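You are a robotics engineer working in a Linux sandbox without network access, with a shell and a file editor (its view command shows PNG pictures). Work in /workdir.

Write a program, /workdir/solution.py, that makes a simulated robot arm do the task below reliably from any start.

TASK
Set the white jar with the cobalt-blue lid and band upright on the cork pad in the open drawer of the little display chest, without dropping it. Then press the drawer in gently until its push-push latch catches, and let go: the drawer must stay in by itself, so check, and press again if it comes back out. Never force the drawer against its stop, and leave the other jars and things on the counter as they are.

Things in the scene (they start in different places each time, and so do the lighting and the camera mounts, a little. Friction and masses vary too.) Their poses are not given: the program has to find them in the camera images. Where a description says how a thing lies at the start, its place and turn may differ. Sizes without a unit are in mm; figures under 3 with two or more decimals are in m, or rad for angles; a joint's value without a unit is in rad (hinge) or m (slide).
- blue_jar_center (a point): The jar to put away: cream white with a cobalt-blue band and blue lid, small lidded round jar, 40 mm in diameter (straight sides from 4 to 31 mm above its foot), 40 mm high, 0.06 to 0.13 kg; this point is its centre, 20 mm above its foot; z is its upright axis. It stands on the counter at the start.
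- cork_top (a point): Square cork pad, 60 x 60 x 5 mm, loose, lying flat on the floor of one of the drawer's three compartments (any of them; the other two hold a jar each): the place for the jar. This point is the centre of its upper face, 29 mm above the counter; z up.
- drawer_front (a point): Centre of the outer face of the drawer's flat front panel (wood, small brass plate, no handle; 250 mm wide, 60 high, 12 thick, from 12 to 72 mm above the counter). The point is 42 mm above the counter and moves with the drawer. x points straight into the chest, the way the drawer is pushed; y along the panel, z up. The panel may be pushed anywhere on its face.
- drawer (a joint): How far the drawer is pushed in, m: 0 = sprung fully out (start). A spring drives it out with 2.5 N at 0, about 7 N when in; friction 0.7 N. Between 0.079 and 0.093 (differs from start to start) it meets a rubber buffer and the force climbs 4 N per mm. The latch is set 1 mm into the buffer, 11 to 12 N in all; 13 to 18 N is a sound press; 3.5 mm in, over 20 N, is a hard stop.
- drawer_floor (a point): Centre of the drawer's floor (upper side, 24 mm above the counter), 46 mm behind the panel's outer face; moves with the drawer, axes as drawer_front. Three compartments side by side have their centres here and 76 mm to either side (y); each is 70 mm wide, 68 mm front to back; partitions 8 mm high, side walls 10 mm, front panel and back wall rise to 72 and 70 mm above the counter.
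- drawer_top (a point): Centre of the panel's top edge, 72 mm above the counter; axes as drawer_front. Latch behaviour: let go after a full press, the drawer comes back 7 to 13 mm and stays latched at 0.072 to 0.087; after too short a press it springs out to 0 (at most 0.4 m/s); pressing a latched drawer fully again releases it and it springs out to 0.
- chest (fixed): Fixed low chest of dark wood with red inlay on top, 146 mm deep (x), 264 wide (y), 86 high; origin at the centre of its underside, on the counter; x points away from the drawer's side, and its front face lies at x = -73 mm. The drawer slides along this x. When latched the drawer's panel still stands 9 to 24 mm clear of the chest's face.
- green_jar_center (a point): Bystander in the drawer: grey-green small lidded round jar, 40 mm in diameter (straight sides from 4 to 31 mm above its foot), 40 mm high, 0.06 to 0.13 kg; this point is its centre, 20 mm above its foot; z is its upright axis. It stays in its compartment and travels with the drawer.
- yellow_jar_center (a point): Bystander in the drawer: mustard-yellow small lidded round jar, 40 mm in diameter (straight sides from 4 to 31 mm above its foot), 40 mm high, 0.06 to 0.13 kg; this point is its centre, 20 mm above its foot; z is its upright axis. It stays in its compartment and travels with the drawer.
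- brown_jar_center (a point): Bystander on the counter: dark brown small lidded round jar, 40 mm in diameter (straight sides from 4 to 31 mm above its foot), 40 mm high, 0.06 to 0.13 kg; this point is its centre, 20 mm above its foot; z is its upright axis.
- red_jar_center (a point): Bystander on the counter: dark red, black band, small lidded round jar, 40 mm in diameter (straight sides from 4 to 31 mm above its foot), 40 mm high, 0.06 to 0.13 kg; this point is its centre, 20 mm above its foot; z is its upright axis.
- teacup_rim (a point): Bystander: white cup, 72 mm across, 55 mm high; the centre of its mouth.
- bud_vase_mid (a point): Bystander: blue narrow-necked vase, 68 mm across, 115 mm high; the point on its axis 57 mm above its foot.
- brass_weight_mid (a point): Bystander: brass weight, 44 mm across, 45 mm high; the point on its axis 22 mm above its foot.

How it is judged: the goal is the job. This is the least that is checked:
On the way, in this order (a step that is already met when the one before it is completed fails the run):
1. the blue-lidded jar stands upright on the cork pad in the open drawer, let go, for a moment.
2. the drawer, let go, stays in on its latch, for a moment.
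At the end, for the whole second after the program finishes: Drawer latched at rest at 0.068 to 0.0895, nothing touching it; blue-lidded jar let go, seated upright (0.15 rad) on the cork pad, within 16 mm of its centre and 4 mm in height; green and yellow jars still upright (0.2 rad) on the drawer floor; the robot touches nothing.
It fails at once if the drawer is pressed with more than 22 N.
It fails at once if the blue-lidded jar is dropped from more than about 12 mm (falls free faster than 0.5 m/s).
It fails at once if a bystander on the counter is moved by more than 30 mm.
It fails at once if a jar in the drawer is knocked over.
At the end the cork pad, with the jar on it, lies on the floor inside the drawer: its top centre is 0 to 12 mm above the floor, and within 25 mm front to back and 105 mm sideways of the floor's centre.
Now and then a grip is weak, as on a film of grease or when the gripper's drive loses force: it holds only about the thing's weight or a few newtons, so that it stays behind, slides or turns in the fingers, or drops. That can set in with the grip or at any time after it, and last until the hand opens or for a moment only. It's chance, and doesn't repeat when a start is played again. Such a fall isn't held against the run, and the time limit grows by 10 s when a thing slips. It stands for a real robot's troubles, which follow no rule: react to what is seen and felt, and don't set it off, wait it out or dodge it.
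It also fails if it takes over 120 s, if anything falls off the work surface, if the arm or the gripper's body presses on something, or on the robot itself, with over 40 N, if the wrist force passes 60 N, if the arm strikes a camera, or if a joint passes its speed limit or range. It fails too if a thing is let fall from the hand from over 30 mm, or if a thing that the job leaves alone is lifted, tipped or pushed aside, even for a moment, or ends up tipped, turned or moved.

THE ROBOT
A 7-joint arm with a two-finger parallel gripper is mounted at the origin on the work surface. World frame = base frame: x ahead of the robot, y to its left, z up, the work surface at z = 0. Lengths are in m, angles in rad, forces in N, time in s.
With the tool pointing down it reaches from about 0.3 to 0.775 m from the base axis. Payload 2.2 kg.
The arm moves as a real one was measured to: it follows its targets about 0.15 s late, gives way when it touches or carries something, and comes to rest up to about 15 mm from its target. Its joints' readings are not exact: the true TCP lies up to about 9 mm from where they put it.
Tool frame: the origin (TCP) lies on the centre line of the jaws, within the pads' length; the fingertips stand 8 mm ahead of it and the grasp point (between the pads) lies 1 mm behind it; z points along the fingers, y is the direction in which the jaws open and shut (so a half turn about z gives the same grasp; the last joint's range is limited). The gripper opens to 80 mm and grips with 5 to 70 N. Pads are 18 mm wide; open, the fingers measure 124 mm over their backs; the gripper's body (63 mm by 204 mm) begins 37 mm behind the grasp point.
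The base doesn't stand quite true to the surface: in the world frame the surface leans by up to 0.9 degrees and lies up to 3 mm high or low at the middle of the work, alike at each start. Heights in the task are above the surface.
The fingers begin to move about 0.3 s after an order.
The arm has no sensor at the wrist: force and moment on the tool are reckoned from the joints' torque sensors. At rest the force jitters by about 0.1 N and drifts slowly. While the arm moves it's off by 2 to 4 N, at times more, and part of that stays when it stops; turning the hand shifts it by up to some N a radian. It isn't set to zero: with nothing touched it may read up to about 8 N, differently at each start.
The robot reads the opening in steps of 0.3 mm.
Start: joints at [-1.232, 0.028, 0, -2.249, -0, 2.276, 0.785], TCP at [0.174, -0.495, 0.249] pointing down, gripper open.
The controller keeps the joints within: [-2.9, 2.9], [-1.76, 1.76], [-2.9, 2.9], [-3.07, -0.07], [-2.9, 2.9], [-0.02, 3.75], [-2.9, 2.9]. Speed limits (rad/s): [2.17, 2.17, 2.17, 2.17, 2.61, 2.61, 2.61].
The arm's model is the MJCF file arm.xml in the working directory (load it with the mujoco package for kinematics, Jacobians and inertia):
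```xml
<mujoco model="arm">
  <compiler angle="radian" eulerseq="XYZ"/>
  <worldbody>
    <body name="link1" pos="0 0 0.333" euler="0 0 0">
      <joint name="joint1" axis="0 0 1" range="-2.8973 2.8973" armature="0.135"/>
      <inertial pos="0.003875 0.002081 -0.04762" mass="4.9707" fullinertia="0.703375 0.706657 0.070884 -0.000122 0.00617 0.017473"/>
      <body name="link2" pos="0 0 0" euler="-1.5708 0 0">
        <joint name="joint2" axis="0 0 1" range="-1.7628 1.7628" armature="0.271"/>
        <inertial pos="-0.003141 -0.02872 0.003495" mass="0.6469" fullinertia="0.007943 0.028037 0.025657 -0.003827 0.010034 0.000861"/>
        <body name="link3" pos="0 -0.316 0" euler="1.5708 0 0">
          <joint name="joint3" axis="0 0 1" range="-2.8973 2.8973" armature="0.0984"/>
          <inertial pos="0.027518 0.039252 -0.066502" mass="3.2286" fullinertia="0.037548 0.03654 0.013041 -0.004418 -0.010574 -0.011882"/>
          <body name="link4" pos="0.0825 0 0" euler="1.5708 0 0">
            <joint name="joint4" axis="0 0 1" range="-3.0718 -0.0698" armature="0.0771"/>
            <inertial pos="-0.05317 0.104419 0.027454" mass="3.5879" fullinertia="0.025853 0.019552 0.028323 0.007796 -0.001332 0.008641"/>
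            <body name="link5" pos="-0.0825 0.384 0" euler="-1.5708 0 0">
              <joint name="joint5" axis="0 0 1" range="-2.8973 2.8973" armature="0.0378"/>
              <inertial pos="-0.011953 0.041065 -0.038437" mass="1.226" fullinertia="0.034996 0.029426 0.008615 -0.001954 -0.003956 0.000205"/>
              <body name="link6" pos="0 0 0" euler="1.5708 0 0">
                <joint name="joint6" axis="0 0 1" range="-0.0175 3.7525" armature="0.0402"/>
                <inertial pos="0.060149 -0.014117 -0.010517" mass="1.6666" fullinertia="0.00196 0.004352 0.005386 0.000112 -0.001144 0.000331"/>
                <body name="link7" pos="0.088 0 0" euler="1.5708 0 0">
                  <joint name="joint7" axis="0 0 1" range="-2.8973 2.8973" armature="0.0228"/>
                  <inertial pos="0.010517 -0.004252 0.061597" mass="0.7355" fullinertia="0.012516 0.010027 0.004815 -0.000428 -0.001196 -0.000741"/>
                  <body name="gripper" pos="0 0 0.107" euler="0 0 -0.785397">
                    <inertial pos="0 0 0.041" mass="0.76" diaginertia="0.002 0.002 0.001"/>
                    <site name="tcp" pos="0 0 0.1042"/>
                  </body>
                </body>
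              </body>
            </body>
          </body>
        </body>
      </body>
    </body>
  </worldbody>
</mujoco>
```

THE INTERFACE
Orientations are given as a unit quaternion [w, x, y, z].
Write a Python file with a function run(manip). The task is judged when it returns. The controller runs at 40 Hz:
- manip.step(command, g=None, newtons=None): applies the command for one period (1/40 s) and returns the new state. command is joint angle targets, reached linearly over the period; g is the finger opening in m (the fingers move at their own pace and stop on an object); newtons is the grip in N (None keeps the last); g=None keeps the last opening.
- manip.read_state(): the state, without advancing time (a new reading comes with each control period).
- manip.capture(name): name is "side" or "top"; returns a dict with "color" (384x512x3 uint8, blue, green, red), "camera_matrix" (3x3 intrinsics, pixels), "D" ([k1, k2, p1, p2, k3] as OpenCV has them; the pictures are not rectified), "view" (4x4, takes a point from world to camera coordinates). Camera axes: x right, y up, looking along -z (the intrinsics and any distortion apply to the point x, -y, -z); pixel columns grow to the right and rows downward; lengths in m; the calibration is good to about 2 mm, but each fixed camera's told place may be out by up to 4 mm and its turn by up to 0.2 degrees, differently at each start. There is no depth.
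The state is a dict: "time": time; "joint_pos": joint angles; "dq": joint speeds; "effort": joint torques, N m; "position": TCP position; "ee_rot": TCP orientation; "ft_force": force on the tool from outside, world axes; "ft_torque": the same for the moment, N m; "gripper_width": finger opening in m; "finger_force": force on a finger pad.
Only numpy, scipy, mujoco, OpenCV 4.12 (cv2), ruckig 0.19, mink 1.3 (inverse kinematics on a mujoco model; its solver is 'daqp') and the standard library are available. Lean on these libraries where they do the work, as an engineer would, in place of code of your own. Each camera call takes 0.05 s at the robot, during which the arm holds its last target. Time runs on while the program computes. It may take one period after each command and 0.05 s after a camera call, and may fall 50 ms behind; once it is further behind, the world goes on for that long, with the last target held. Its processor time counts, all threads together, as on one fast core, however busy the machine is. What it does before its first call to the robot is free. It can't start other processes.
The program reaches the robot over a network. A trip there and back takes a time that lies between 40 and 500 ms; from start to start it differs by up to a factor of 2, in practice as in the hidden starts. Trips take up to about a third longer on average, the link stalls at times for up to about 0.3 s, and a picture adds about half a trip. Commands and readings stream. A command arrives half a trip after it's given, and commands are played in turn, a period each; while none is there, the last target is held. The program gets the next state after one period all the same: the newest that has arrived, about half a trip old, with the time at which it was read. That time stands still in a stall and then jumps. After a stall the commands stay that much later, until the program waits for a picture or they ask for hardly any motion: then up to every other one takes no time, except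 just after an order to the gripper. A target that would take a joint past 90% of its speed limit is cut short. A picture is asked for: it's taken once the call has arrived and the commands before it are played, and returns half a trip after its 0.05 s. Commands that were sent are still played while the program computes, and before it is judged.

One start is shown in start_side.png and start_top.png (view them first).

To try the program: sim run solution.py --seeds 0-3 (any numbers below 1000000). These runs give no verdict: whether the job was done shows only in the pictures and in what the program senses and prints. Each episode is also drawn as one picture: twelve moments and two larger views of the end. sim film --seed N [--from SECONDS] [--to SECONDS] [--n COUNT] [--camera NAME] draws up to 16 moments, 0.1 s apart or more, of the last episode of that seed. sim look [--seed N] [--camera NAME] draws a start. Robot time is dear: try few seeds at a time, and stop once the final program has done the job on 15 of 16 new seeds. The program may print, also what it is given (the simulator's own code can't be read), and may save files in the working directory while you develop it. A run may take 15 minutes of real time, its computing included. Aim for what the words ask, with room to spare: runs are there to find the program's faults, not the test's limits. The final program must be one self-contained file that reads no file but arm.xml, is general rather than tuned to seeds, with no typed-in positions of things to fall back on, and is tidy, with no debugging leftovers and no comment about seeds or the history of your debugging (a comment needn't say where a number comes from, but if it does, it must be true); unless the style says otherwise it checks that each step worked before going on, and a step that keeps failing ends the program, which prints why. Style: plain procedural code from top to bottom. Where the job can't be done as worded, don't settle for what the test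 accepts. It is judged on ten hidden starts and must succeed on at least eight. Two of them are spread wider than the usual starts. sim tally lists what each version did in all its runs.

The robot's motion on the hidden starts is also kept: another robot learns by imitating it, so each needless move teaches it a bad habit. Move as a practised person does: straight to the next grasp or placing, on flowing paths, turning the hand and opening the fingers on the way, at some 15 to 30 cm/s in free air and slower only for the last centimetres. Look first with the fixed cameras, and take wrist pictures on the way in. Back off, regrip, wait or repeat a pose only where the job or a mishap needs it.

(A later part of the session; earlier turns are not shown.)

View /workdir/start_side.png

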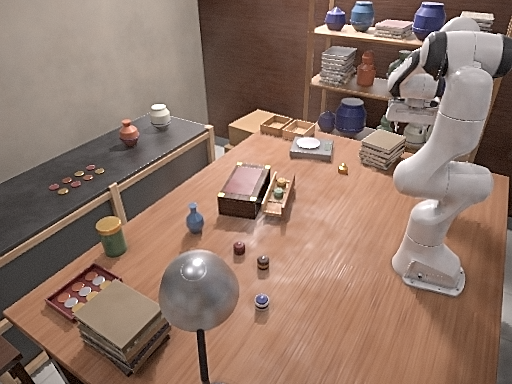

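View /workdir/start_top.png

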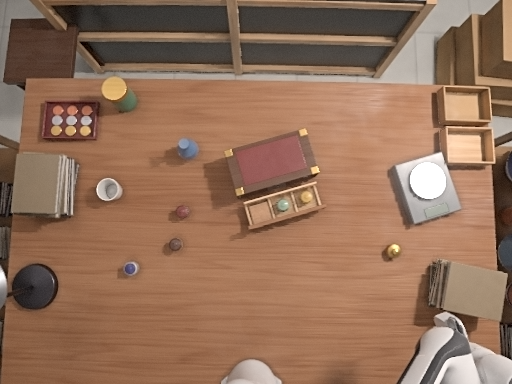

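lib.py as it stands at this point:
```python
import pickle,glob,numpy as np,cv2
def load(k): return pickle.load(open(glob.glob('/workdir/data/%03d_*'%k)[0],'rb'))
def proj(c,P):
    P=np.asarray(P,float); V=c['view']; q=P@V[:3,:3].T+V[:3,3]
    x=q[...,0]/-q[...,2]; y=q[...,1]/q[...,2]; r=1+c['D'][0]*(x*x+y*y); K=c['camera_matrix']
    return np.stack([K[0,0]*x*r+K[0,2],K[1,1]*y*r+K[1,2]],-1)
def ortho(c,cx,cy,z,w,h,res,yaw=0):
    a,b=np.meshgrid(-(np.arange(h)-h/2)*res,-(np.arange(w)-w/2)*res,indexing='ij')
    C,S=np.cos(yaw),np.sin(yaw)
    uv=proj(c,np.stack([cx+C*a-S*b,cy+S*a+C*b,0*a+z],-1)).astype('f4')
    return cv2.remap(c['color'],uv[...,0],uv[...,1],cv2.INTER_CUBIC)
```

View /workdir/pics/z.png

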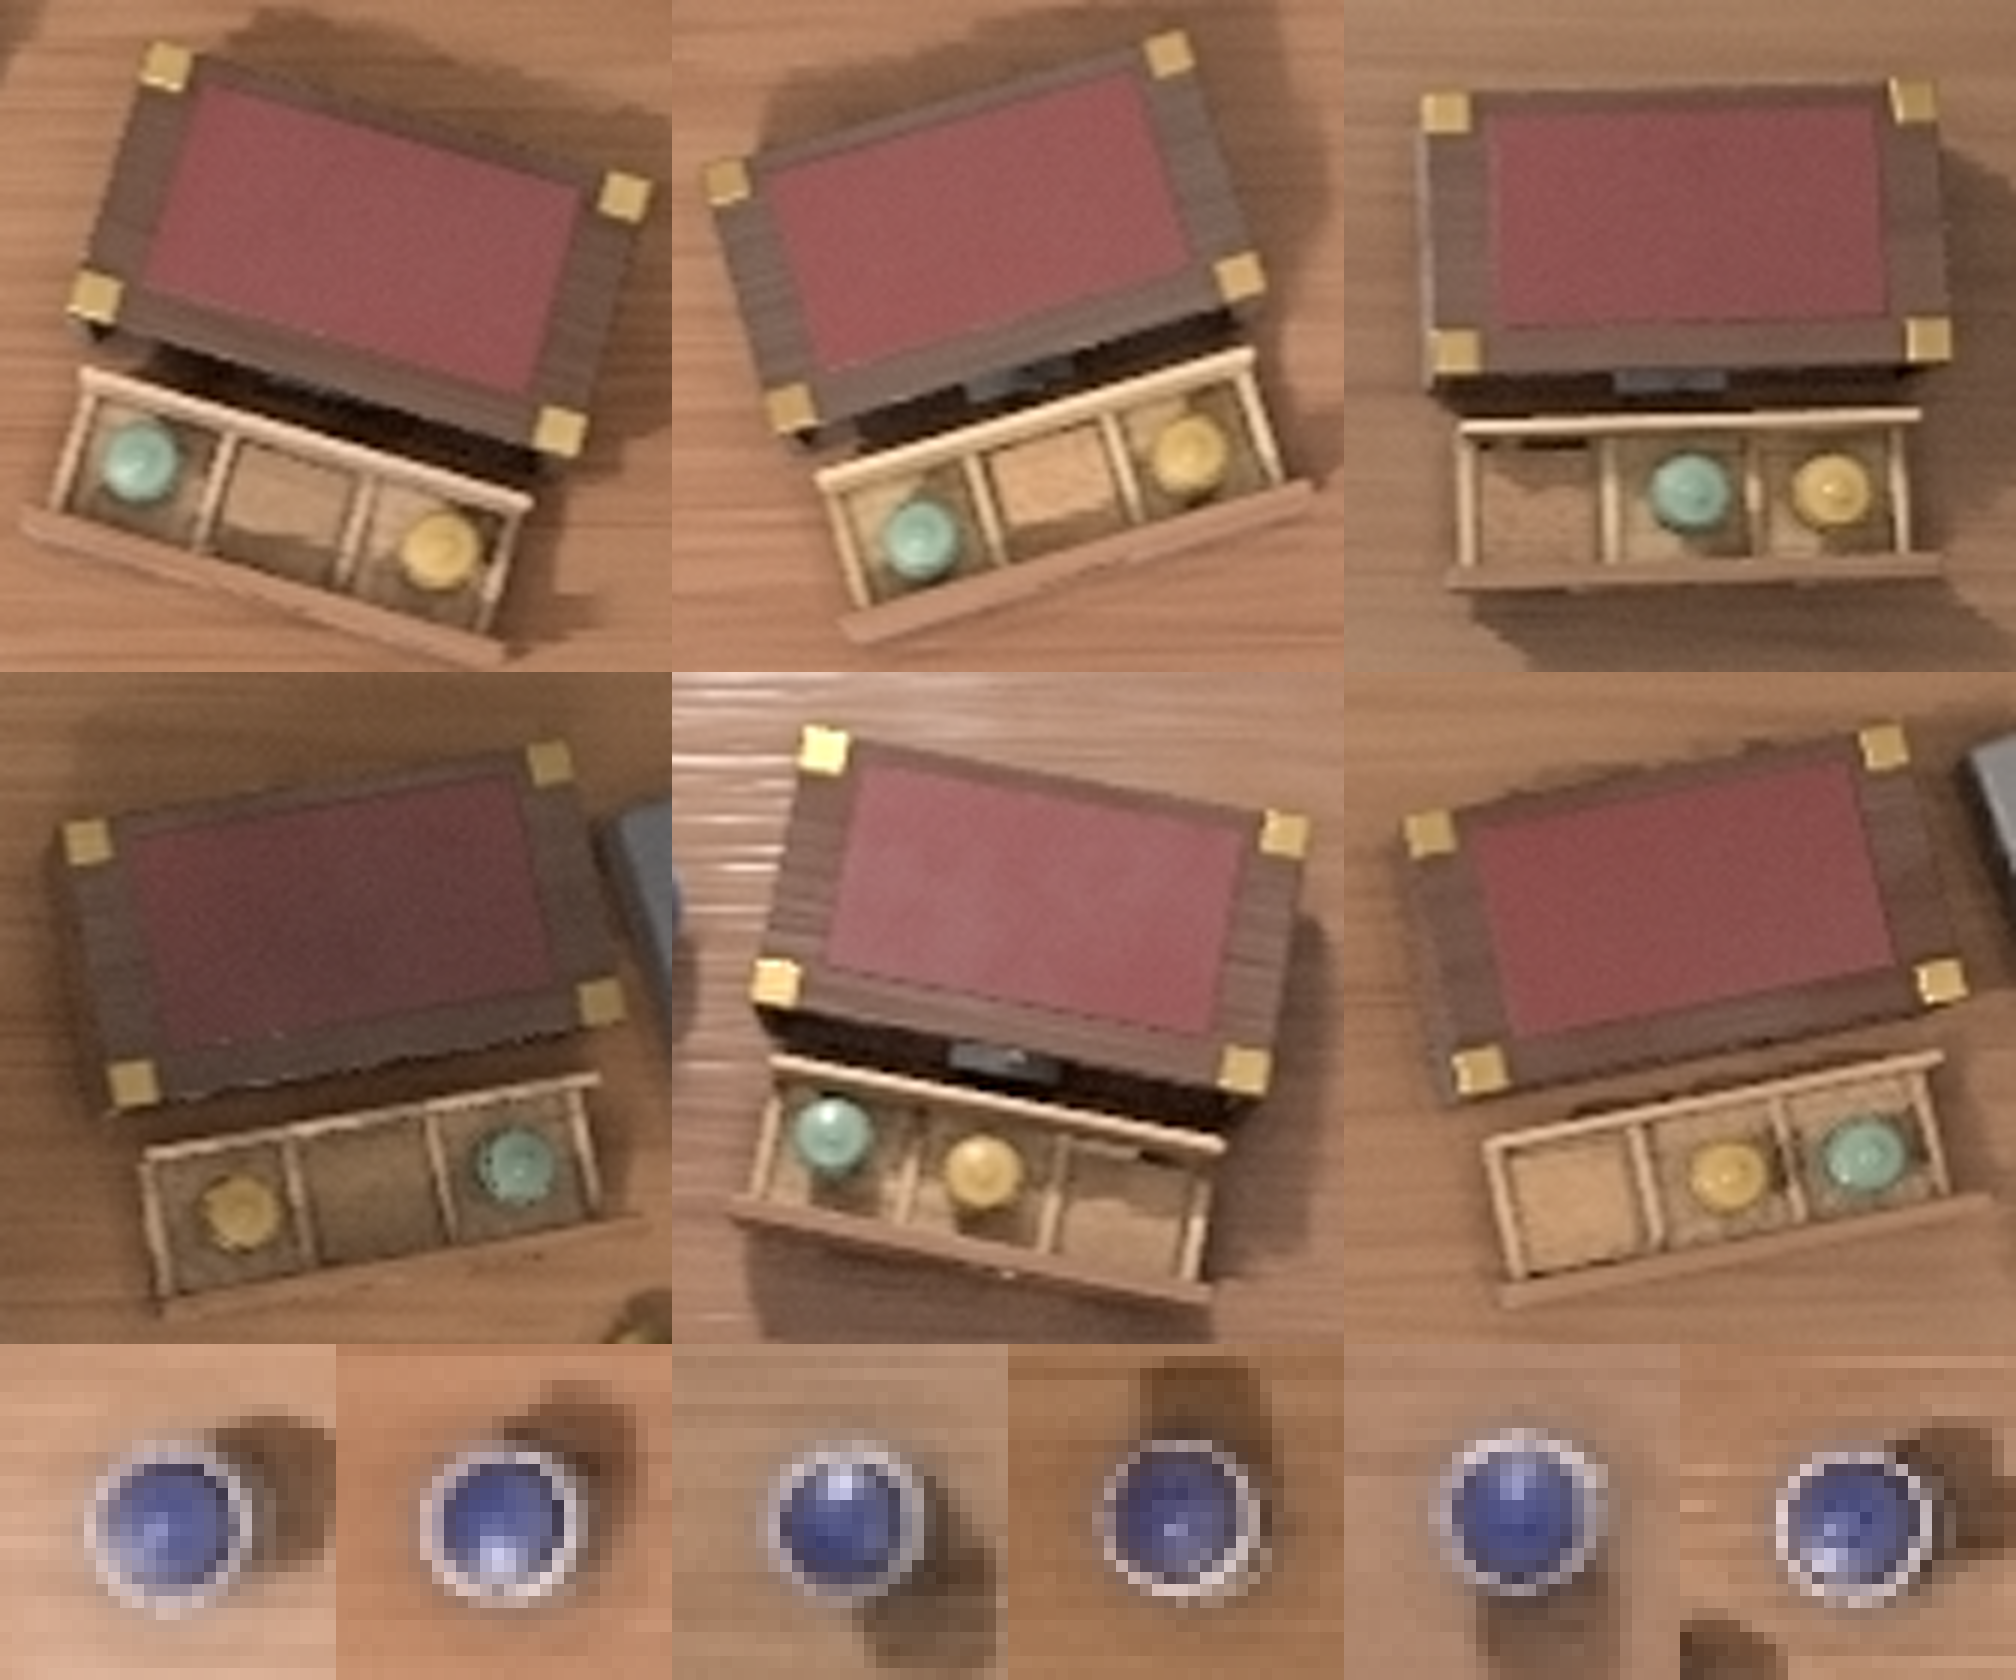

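```bash
cd /workdir; cat > per.py <<'E'
from lib import *
from scipy.optimize import least_squares
def back(c,uv,z):
    uv=np.asarray(uv,float).reshape(-1,1,2)
    n=cv2.undistortPoints(uv,c['camera_matrix'],c['D']).reshape(-1,2)
    T=np.linalg.inv(c['view']); d=np.c_[n[:,0],-n[:,1],-np.ones(len(n))]@T[:3,:3].T
    return T[:3,3]+d*((z-T[2,3])/d[:,2])[:,None]
def chest(c):
    im=c['color'].astype('f4')+1; b,g,r=cv2.split(cv2.GaussianBlur(im,(0,0),0.8))
    hsv=cv2.cvtColor(cv2.GaussianBlur(c['color'],(0,0),0.8),cv2.COLOR_BGR2HSV)
    m=(((hsv[...,0]<3)|(hsv[...,0]>168))&(hsv[...,1]>60)).astype('u1')
    m=cv2.morphologyEx(m,cv2.MORPH_OPEN,np.ones((5,5)))
    n,l,st,ce=cv2.connectedComponentsWithStats(m)
    k=1+np.argmax(st[1:,4]); v,u=np.nonzero(l==k)
    P=back(c,np.c_[u,v],0.087)[:,:2]; ce=P.mean(0); w,E=np.linalg.eigh(np.cov(P.T)); x=E[:,0]*np.sign(E[:,0]@ce)
    return ce,np.arctan2(x[1],x[0]),np.sqrt(12*w)
if __name__=='__main__':
    T=[];S=[]
    for k in range(16):
        d=load(k); ce,yaw,sz=chest(d['top']); print(k,ce.round(4),np.degrees(yaw).round(1),sz.round(4))
        T.append(ortho(d['top'],*ce,0.087,640,800,0.0005,yaw)); S.append(ortho(d['side'],*ce,0.087,640,800,0.0005,yaw))
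    cv2.imwrite('pics/z.png',np.hstack([np.mean(T,0),np.mean(S,0),S[2]]))
E
python per.py
```

View /workdir/pics/z.png

```text
0 [ 0.6801 -0.092 ] -17.1 [0.0997 0.1889]
1 [0.7095 0.015 ] 15.4 [0.0976 0.1874]
2 [ 0.6055 -0.0958] -1.5 [0.1024 0.1902]
3 [ 0.666 -0.194] 1.5 [0.0981 0.1881]
4 [ 0.6246 -0.0351] 13.8 [0.0978 0.1855]
5 [ 0.6495 -0.1891] -4.8 [0.1005 0.1894]
6 [ 0.6312 -0.359 ] -76.8 [0.0359 0.0567]
7 [ 0.7079 -0.052 ] -9.3 [0.1021 0.1912]
8 [ 0.6988 -0.1607] 10.0 [0.0969 0.1851]
9 [ 0.6076 -0.2732] 9.0 [0.0961 0.1848]
10 [ 0.6731 -0.1697] -11.5 [0.0981 0.1874]
11 [ 0.6025 -0.1768] -15.6 [0.0935 0.181 ]
12 [ 0.6618 -0.0799] -10.8 [0.1019 0.1917]
13 [ 0.6922 -0.1986] -9.6 [0.094  0.1815]
14 [ 0.7203 -0.0254] 12.0 [0.0999 0.1879]
15 [0.6681 0.0082] -18.8 [0.0801 0.1653]
[ WARN:0@4.809] global loadsave.cpp:1063 imwrite_ Unsupported depth image for selected encoder is fallbacked to CV_8U.
```

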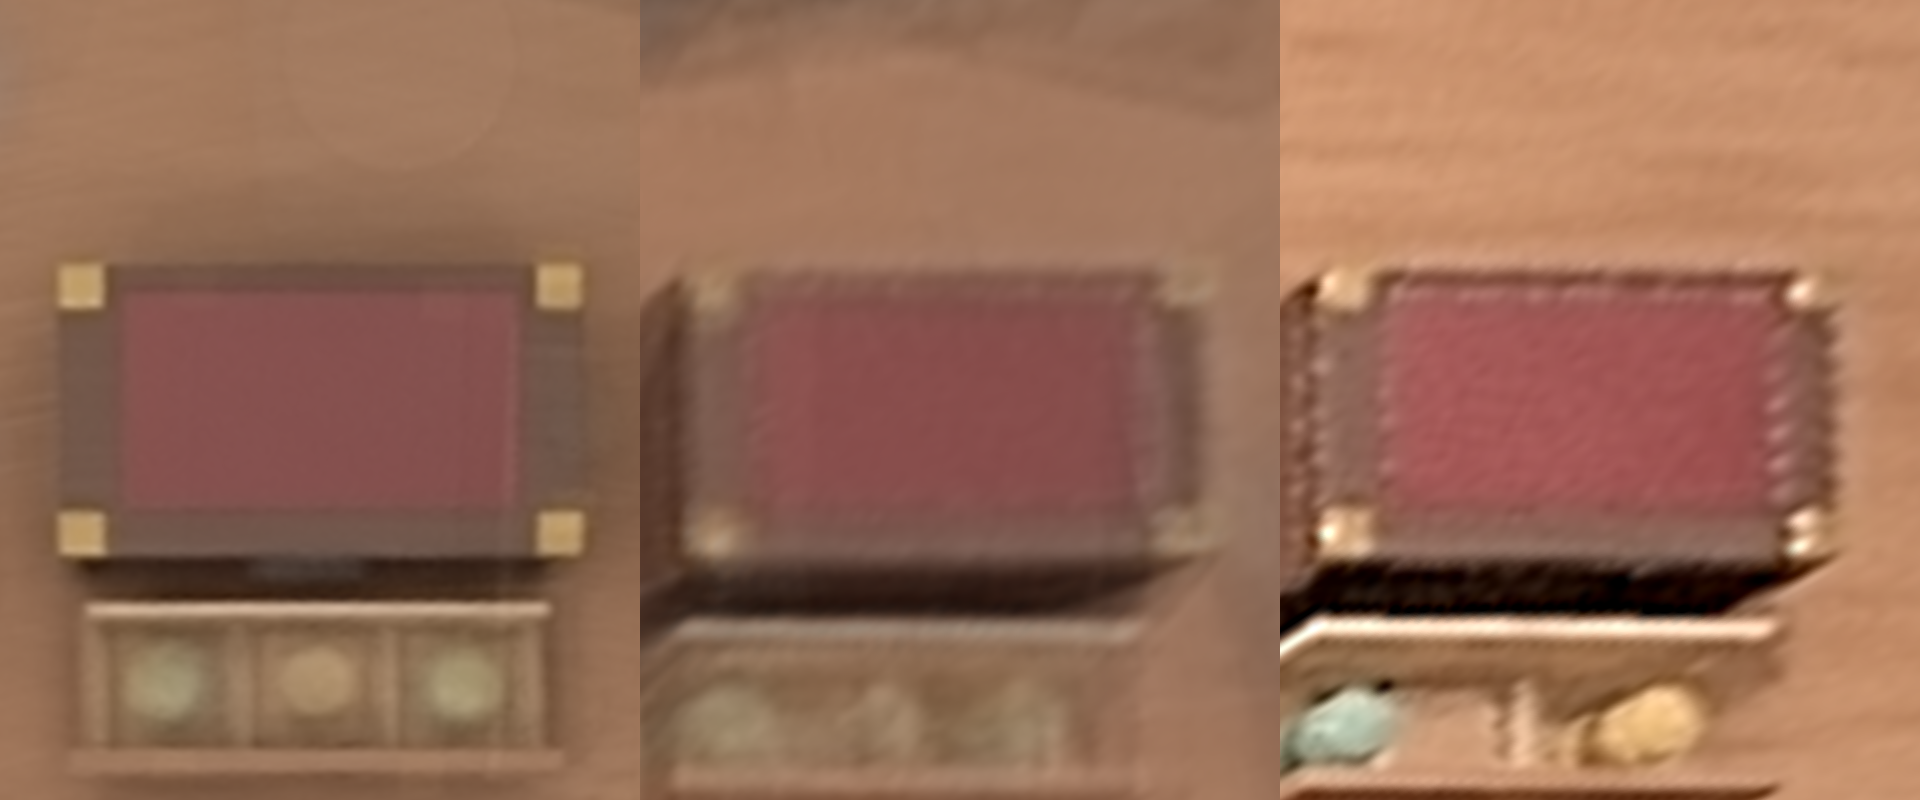

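```bash
cd /workdir; cat > vis.py <<'E'
import numpy as np, cv2
from scipy.optimize import least_squares
from scipy.special import expit
def rot_z(a):
    c,s=np.cos(a),np.sin(a); return np.array([[c,-s,0],[s,c,0],[0,0,1.]])
def project(pic,P):
    V,K=pic['view'],pic['camera_matrix']; q=np.asarray(P,float)@V[:3,:3].T+V[:3,3]
    x=q[...,0]/-q[...,2]; y=q[...,1]/q[...,2]; r=1+pic['D'][0]*(x*x+y*y)
    return np.stack([K[0,0]*x*r+K[0,2],K[1,1]*y*r+K[1,2]],-1)
def back(c,uv,z):
    uv=np.asarray(uv,float).reshape(-1,1,2)
    n=cv2.undistortPoints(uv,c['camera_matrix'],c['D']).reshape(-1,2)
    T=np.linalg.inv(c['view']); d=np.c_[n[:,0],-n[:,1],-np.ones(len(n))]@T[:3,:3].T
    return T[:3,3]+d*((z-T[2,3])/d[:,2])[:,None]
def sample(pic,P,im=None):
    uv=project(pic,P).astype('f4')
    return cv2.remap(pic['color'].astype('f4') if im is None else im,uv[...,0],uv[...,1],cv2.INTER_LINEAR)
def grid(x0,x1,y0,y1,z,step):
    x,y=np.meshgrid(np.arange(x0,x1+step/2,step),np.arange(y0,y1+step/2,step),indexing='ij')
    return np.stack([x,y,np.full_like(x,z)],-1)
def markings(P,blur=0.0008):
    x,y=P[...,0],P[...,1]
    inlay=expit((0.055-abs(x-0.005))/blur)*expit((0.099-abs(y))/blur)
    brass=expit((abs(x)-0.051)/blur)*expit((abs(y)-0.109)/blur)
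    return np.stack([1-inlay-brass,inlay,brass],-1)
COL=np.array([[85,88,112],[80,78,140],[105,165,195]],'f4')
def find_chest(pic):
    G=grid(0.3,0.95,-0.6,0.5,0.087,0.005)
    plan=sample(pic,G)
    def feat(im):
        b,g,r=cv2.split(np.log(im.astype('f4')+10)); return cv2.merge([r-g,g-b])
    plan=feat(plan); best=(-1,)
    L=grid(-0.12,0.12,-0.16,0.16,0,0.005)
    for yaw in np.radians(np.arange(-48,49,6)):
        Q=L@rot_z(yaw); t=markings(Q,0.002)@COL
        t[(abs(Q[...,0])>0.073)|(abs(Q[...,1])>0.132)]=(95,120,165)
        sc=cv2.matchTemplate(plan,feat(t),cv2.TM_CCOEFF_NORMED)
        i,j=np.unravel_index(sc.argmax(),sc.shape)
        if sc[i,j]>best[0]: best=(sc[i,j],*G[i+L.shape[0]//2,j+L.shape[1]//2,:2],yaw)
    return fit_chest(pic,best[1:]),best[0]
def fit_chest(pic,p0):
    p=np.array(p0); im=pic['color'].astype('f4')
    L=grid(-0.069,0.069,-0.128,0.128,0.087,0.002)
    for blur in (0.002,0.0009):
        W=L@rot_z(p[2]).T+[p[0],p[1],0]; seen=sample(pic,W,im).reshape(-1,3); W=W.reshape(-1,3)
        def res(p):
            A=markings((W-[p[0],p[1],0])@rot_z(p[2]),blur)
            return (A@np.linalg.solve(A.T@A,A.T@seen)-seen).ravel()
        p=least_squares(res,p,x_scale=[1,1,8],max_nfev=6,xtol=1e-4).x
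    return p
def find_jar(pic):
    b,g,r=cv2.split(pic['color'].astype('f4')+1)
    m=((b>1.15*r)&(b-g>2*(g-r))&(b>1.15*g)).astype('u1')
    n,l,st,ce=cv2.connectedComponentsWithStats(m); out=[]
    for k in range(1,n):
        p=back(pic,ce[k],0.037)[0]
        if 25<st[k,4]<200 and 0.2<p[0]<0.8 and abs(p[1])<0.6: out.append((st[k,4],p))
    return out
if __name__=='__main__':
    from lib import load; import time
    for k in range(16):
        d=load(k); t=time.time(); p,sc=find_chest(d['top']); t=time.time()-t; q=fit_chest(d['side'],p)
        print(k,p.round(4),round(sc,2),round(t,2),((q-p)*1000).round(1),[(int(a),b.round(3).tolist()) for a,b in find_jar(d['top'])])
E
python vis.py
```

```text
0 [ 0.6754 -0.0901 -0.2902] 0.8 0.34 [-11.4   8.3   4.8] [(72, [0.366, 0.304, 0.037])]
1 [0.7052 0.0126 0.2699] 0.88 0.34 [-0.4 -3.   0.1] [(65, [0.494, 0.385, 0.037])]
2 [ 0.6008 -0.0943 -0.0275] 0.86 0.3 [1.  9.3 1.2] [(64, [0.462, 0.304, 0.037])]
3 [ 0.6618 -0.1925  0.0474] 0.84 0.35 [ 0.5  8.1 12.4] [(59, [0.429, 0.439, 0.037])]
4 [ 0.6199 -0.037   0.2467] 0.87 0.84 [0.9 8.6 4.2] [(66, [0.503, 0.195, 0.037])]
5 [ 0.6451 -0.189  -0.087 ] 0.86 0.4 [3.8 3.6 9.3] [(68, [0.55, 0.267, 0.037])]
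6 [ 0.6215 -0.2939  0.1824] 0.79 0.38 [-0.6  8.8 12. ] [(52, [0.573, 0.318, 0.037])]
7 [ 0.704  -0.0512 -0.1641] 0.7 0.41 [  6.2  10.7 -19.8] [(73, [0.417, 0.152, 0.037])]
8 [ 0.6924 -0.1627  0.1649] 0.73 0.42 [3.5 8.9 4.8] [(72, [0.498, 0.244, 0.037])]
9 [ 0.6028 -0.2753  0.1614] 0.87 0.36 [ -10.2   15.1 -116.9] [(58, [0.543, 0.318, 0.037])]
10 [ 0.6675 -0.1671 -0.2127] 0.88 0.26 [-1.8  0.1 -6.5] [(148, [0.752, 0.183, 0.037]), (49, [0.565, 0.3, 0.037])]
11 [ 0.5977 -0.1742 -0.2846] 0.81 0.55 [ 4.1  4.  -0.2] [(60, [0.495, 0.339, 0.037])]
12 [ 0.6574 -0.0798 -0.1942] 0.82 0.37 [1.6 7.7 7.3] [(72, [0.434, 0.444, 0.037])]
13 [ 0.6883 -0.1985 -0.1445] 0.88 0.41 [-8.5  3.5 -1.8] [(74, [0.762, 0.232, 0.037]), (58, [0.443, 0.319, 0.037])]
14 [ 0.7155 -0.0271  0.2165] 0.69 0.47 [ 2.8 -1.2 -2.2] [(72, [0.457, 0.189, 0.037])]
15 [ 0.6668  0.0045 -0.2732] 0.72 0.34 [-6.1  3.9 -3.1] [(41, [0.711, 0.201, 0.037]), (58, [0.467, 0.193, 0.037])]
```

```bash
cd /workdir; cat > exp1.py <<'E'
import numpy as np, cv2, mujoco, pickle, os, sys
from scipy.spatial.transform import Rotation as Ro, Slerp
sys.path.insert(0,'/workdir')
exec(open('/workdir/vis.py').read().split("if __name__")[0])
M=mujoco.MjModel.from_xml_path('arm.xml'); D=mujoco.MjData(M)
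def fk(q):
    D.qpos[:]=q; mujoco.mj_kinematics(M,D); return D.site_xpos[0].copy(),D.site_xmat[0].reshape(3,3).copy()
def ik(q,p,R):
    q=q.copy(); J=np.zeros((6,7))
    for i in range(4):
        a,B=fk(q); mujoco.mj_comPos(M,D); mujoco.mj_jacSite(M,D,J[:3],J[3:],0)
        e=np.r_[p-a,Ro.from_matrix(R@B.T).as_rotvec()]; Ji=J.T@np.linalg.inv(J@J.T+1e-5*np.eye(6))
        n=np.zeros(7); n[2]=-0.05*q[2]
        q+=Ji@e+(n-Ji@J@n)
    return q
def hand(yaw,tilt=0): return rot_z(yaw)@Ro.from_euler('y',-tilt).as_matrix()@np.diag([1.,-1,-1])
def run(manip):
    log=[];pics=[]; S={}
    s=manip.read_state(); S['q']=s['joint_pos'].copy(); S['s']=s
    def step(g=None,n=None,tag=''):
        S['s']=manip.step(S['q'],g,n); log.append((tag,S['q'].copy(),S['s']))
    def move(p,R,T,tag='',lin=False):
        p0,R0=fk(S['q']); sl=Slerp([0,1],Ro.from_matrix([R0,R])); N=int(T*40)
        for i in range(1,N+1):
            u=i/N; u=u if lin else u**3*(10-15*u+6*u*u)
            S['q']=ik(S['q'],p0+(p-p0)*u,sl(min(u,1)).as_matrix()); step(tag=tag)
    def wait(T,g=None,n=None,tag='wait'):
        for i in range(int(T*40)): step(g,n,tag)
    def snap(tag):
        pics.append((tag,{n:manip.capture(n) for n in('top','side')},S['s'],S['q'].copy()))
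        print(tag,S['s']['time'],((S['s']['position']-fk(S['q'])[0])*1000).round(1),S['s']['ft_force'].round(1),S['s']['gripper_width'],S['s']['finger_force'])
    def goto(p,R,T,tag):
        off=fk(S['q'])[0]-S['s']['position']
        move(p+off,R,T,tag); wait(0.8)
        move(fk(S['q'])[0]+p-S['s']['position'],R,0.5,'corr'); wait(0.8); print('resid',((S['s']['position']-p)*1000).round(1))
    snap('start'); top=pics[0][1]['top']; c,_=find_chest(top); jar=min(find_jar(top),key=lambda t:t[1][0])[1]
    C=lambda x,y,z: rot_z(c[2])@[x,y,z]+[c[0],c[1],0]
    R=hand(c[2])
    move(np.array([0.42,-0.1,0.22]),R,2.5); goto(np.r_[jar[:2],0.075],R,2.5,'tojar'); snap('overjar')
    goto(np.r_[jar[:2],0.024],R,1.2,'down'); snap('atjar')
    wait(1.5,0.0,30,'close'); snap('closed')
    goto(np.r_[jar[:2],0.13],R,1.2,'up'); snap('lifted')
    goto(C(-0.135,0,0.12),R,2.5,'carry'); snap('overpad')
    def probe(d,v,lim,far,R,tag):
        f0=S['s']['ft_force']; p0=fk(S['q'])[0]
        for i in range(int(far/v*40)):
            S['q']=ik(S['q'],p0+d*v*i/40,R); step(tag=tag)
            if -(S['s']['ft_force']-f0)@d>lim: break
        wait(1); snap(tag)
    goto(C(-0.135,0,0.07),R,1.5,'lower'); snap('lower')
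    probe(np.array([0,0,-1.]),0.01,5,0.035,R,'touch')
    wait(1.5,0.055,None,'open'); snap('opened')
    goto(C(-0.135,0,0.13),R,1.2,'up'); wait(0.1,0.0)
    R=hand(c[2],0.5); move(C(-0.23,0,0.12),R,1.5); goto(C(-0.215,0,0.045),R,1.5,'front'); snap('front')
    probe(rot_z(c[2])[:,0],0.012,11,0.15,R,'press')
    move(C(-0.215,0,0.045),R,3,'retreat'); wait(1); snap('end')
    pickle.dump((log,pics,c,jar),open('exp_%d.pkl'%len([f for f in os.listdir('.') if f.startswith('exp_')]),'wb'))
E
sim run exp1.py --seeds 0
```

```text
seed 0: ran (75.64 s, 0.12 s of it while the program computed)
  peaks (forces smoothed over 0.04 s; joint_speed as a share of its limit): {'wrist_N': 23.1, 'joint_speed': 0.91}
  printed:
    start 0.0 [-0. -0. -0.] [ 2.   1.7 -2.7] 0.080618 0.0
    resid [ 2.7  1.2 -2.5]
    overjar 8.6833 [ 0.4 -0.2 -3.8] [-5.   0.2 -4.6] 0.080618 0.0
    resid [ 0.1 -0.4  0.4]
    atjar 13.725 [-2.8 -3.8  0.1] [-5.8  0.  -3.3] 0.080618 0.0
    closed 17.0083 [-2.6 -3.6  0.1] [-5.7 -0.1 -3.1] 0.039444 29.757769742203664
    resid [ 0.4  0.2 -0.8]
    lifted 21.9583 [ 5.1  2.4 -6.3] [-2.7  1.8 -5.3] 0.039444 29.74968063103205
    resid [ 1.7 -0.2 -0.8]
    overpad 28.3583 [-1.2  0.1 -2.5] [-4.9  0.5 -3.8] 0.039444 29.74984621874796
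    resid [ 0.1 -0.1  0.1]
    lower 33.7833 [-4.9  0.  -0.8] [-5.3  1.3 -4. ] 0.039444 29.749961107780223
    touch 39.2 [-5.2 -0.   7. ] [-5.8 -0.8  4.9] 0.039444 29.684881379390546
    opened 42.3917 [-4.1 -0.1 -0.3] [-3.8 -0.8 -3.8] 0.055014 0.0
    resid [ 0.7  0.1 -0.4]
    resid [-14.7   3.    2.6]
    front 52.5417 [-17.3   2.    7.6] [-5.8 -3.2 -6.2] 0.000346 0.0
    press 66.6 [-18.2  10.8   2.3] [-23.2   7.1   4.2] 0.000346 10.40639946581905
    end 72.2083 [ 1.7  1.9 -6.7] [-2.7 -3.6 -6.9] 0.000346 0.0
seed 0 drawn, picture: /workdir/pics/film_17_0.png
1 run
```

View /workdir/pics/film_17_0.png

```bash
cd /workdir; python -c "import matplotlib; print(matplotlib.__version__)"; cat > show.py <<'E'
import pickle,sys,numpy as np,cv2
from vis import *
from scipy.spatial.transform import Rotation as Ro
def crop(pic,s,h=40,f=6):
    p=s['position']; R=Ro.from_quat(s['ee_rot'],scalar_first=True).as_matrix()
    u,v=np.round(project(pic,p-R[:,2]*0.02)).astype(int)
    im=cv2.resize(cv2.copyMakeBorder(pic['color'],h,h,h,h,0)[v:v+2*h,u:u+2*h],None,fx=f,fy=f,interpolation=cv2.INTER_CUBIC)
    w=s['gripper_width']/2
    for l in [(0,0,0),(.009,w,.008),(-.009,w,.008),(.009,-w,.008),(-.009,-w,.008),(0,.102,-.038),(0,-.102,-.038)]:
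        a=(project(pic,p+R@l)-[u-h,v-h]+.5)*f-.5; cv2.circle(im,tuple(a.round().astype(int).tolist()),2,(0,255,0),-1)
    return im
if __name__=='__main__':
    log,pics,c,jar=pickle.load(open(sys.argv[1],'rb'))
    P=[p for p in pics if p[0] in sys.argv[2:]]
    T=[np.vstack([crop(p[1][n],p[2]) for n in('top','side')]) for p in P]
    while len(T)%4: T.append(0*T[0])
    cv2.imwrite('pics/z.png',np.vstack([np.hstack(T[i:i+4]) for i in range(0,len(T),4)]))
E
python show.py exp_0.pkl overjar atjar closed lifted overpad lower opened front
```

View /workdir/pics/z.png

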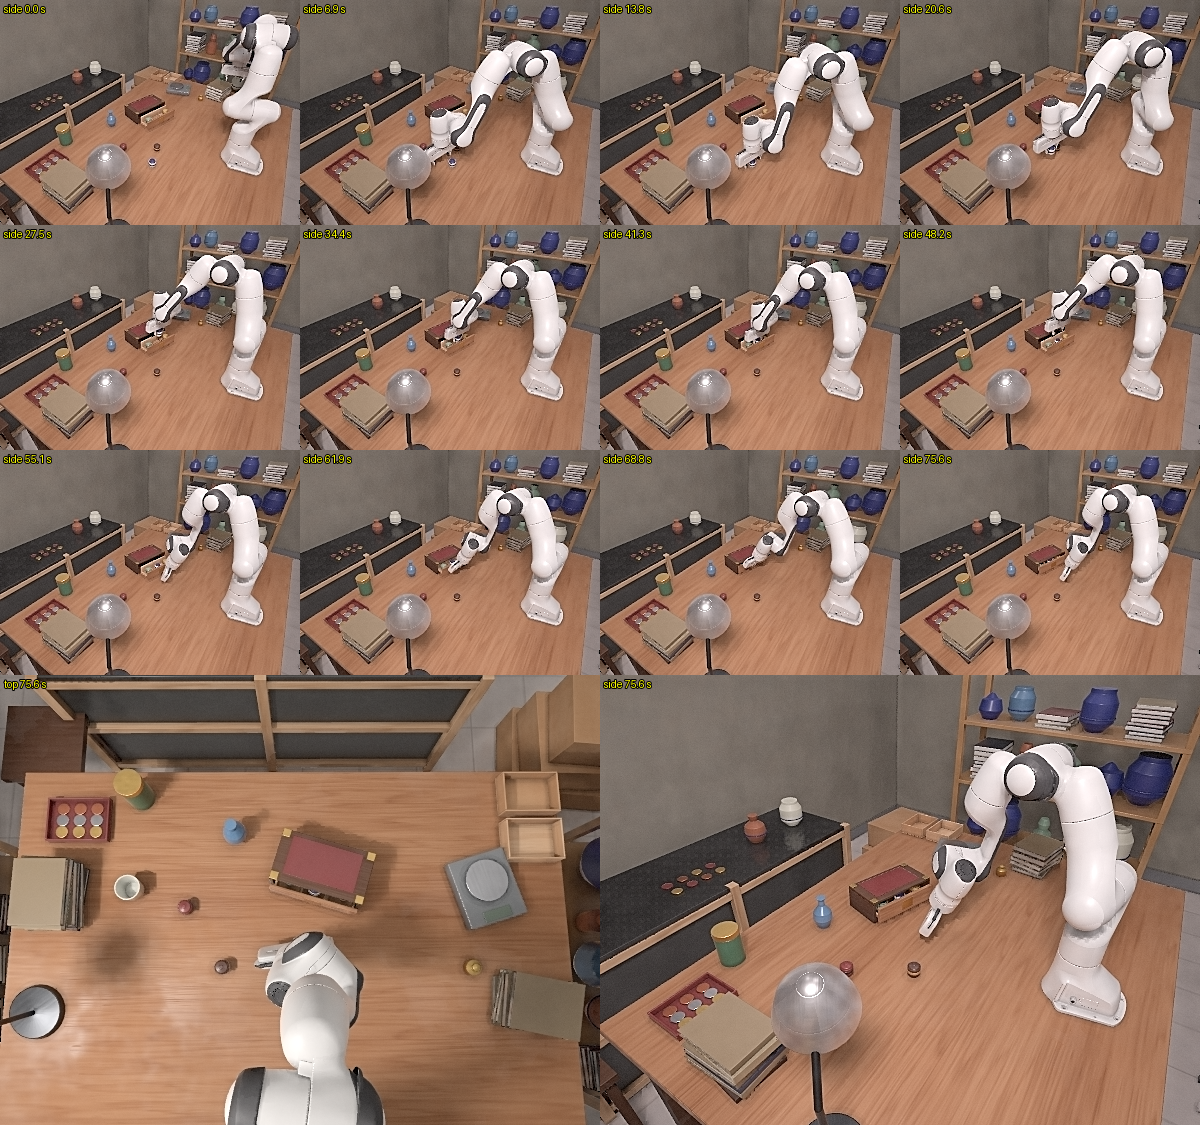

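```text
Traceback (most recent call last):
  File "<string>", line 1, in <module>
    import matplotlib; print(matplotlib.__version__)
    ^^^^^^^^^^^^^^^^^
ModuleNotFoundError: No module named 'matplotlib'
```

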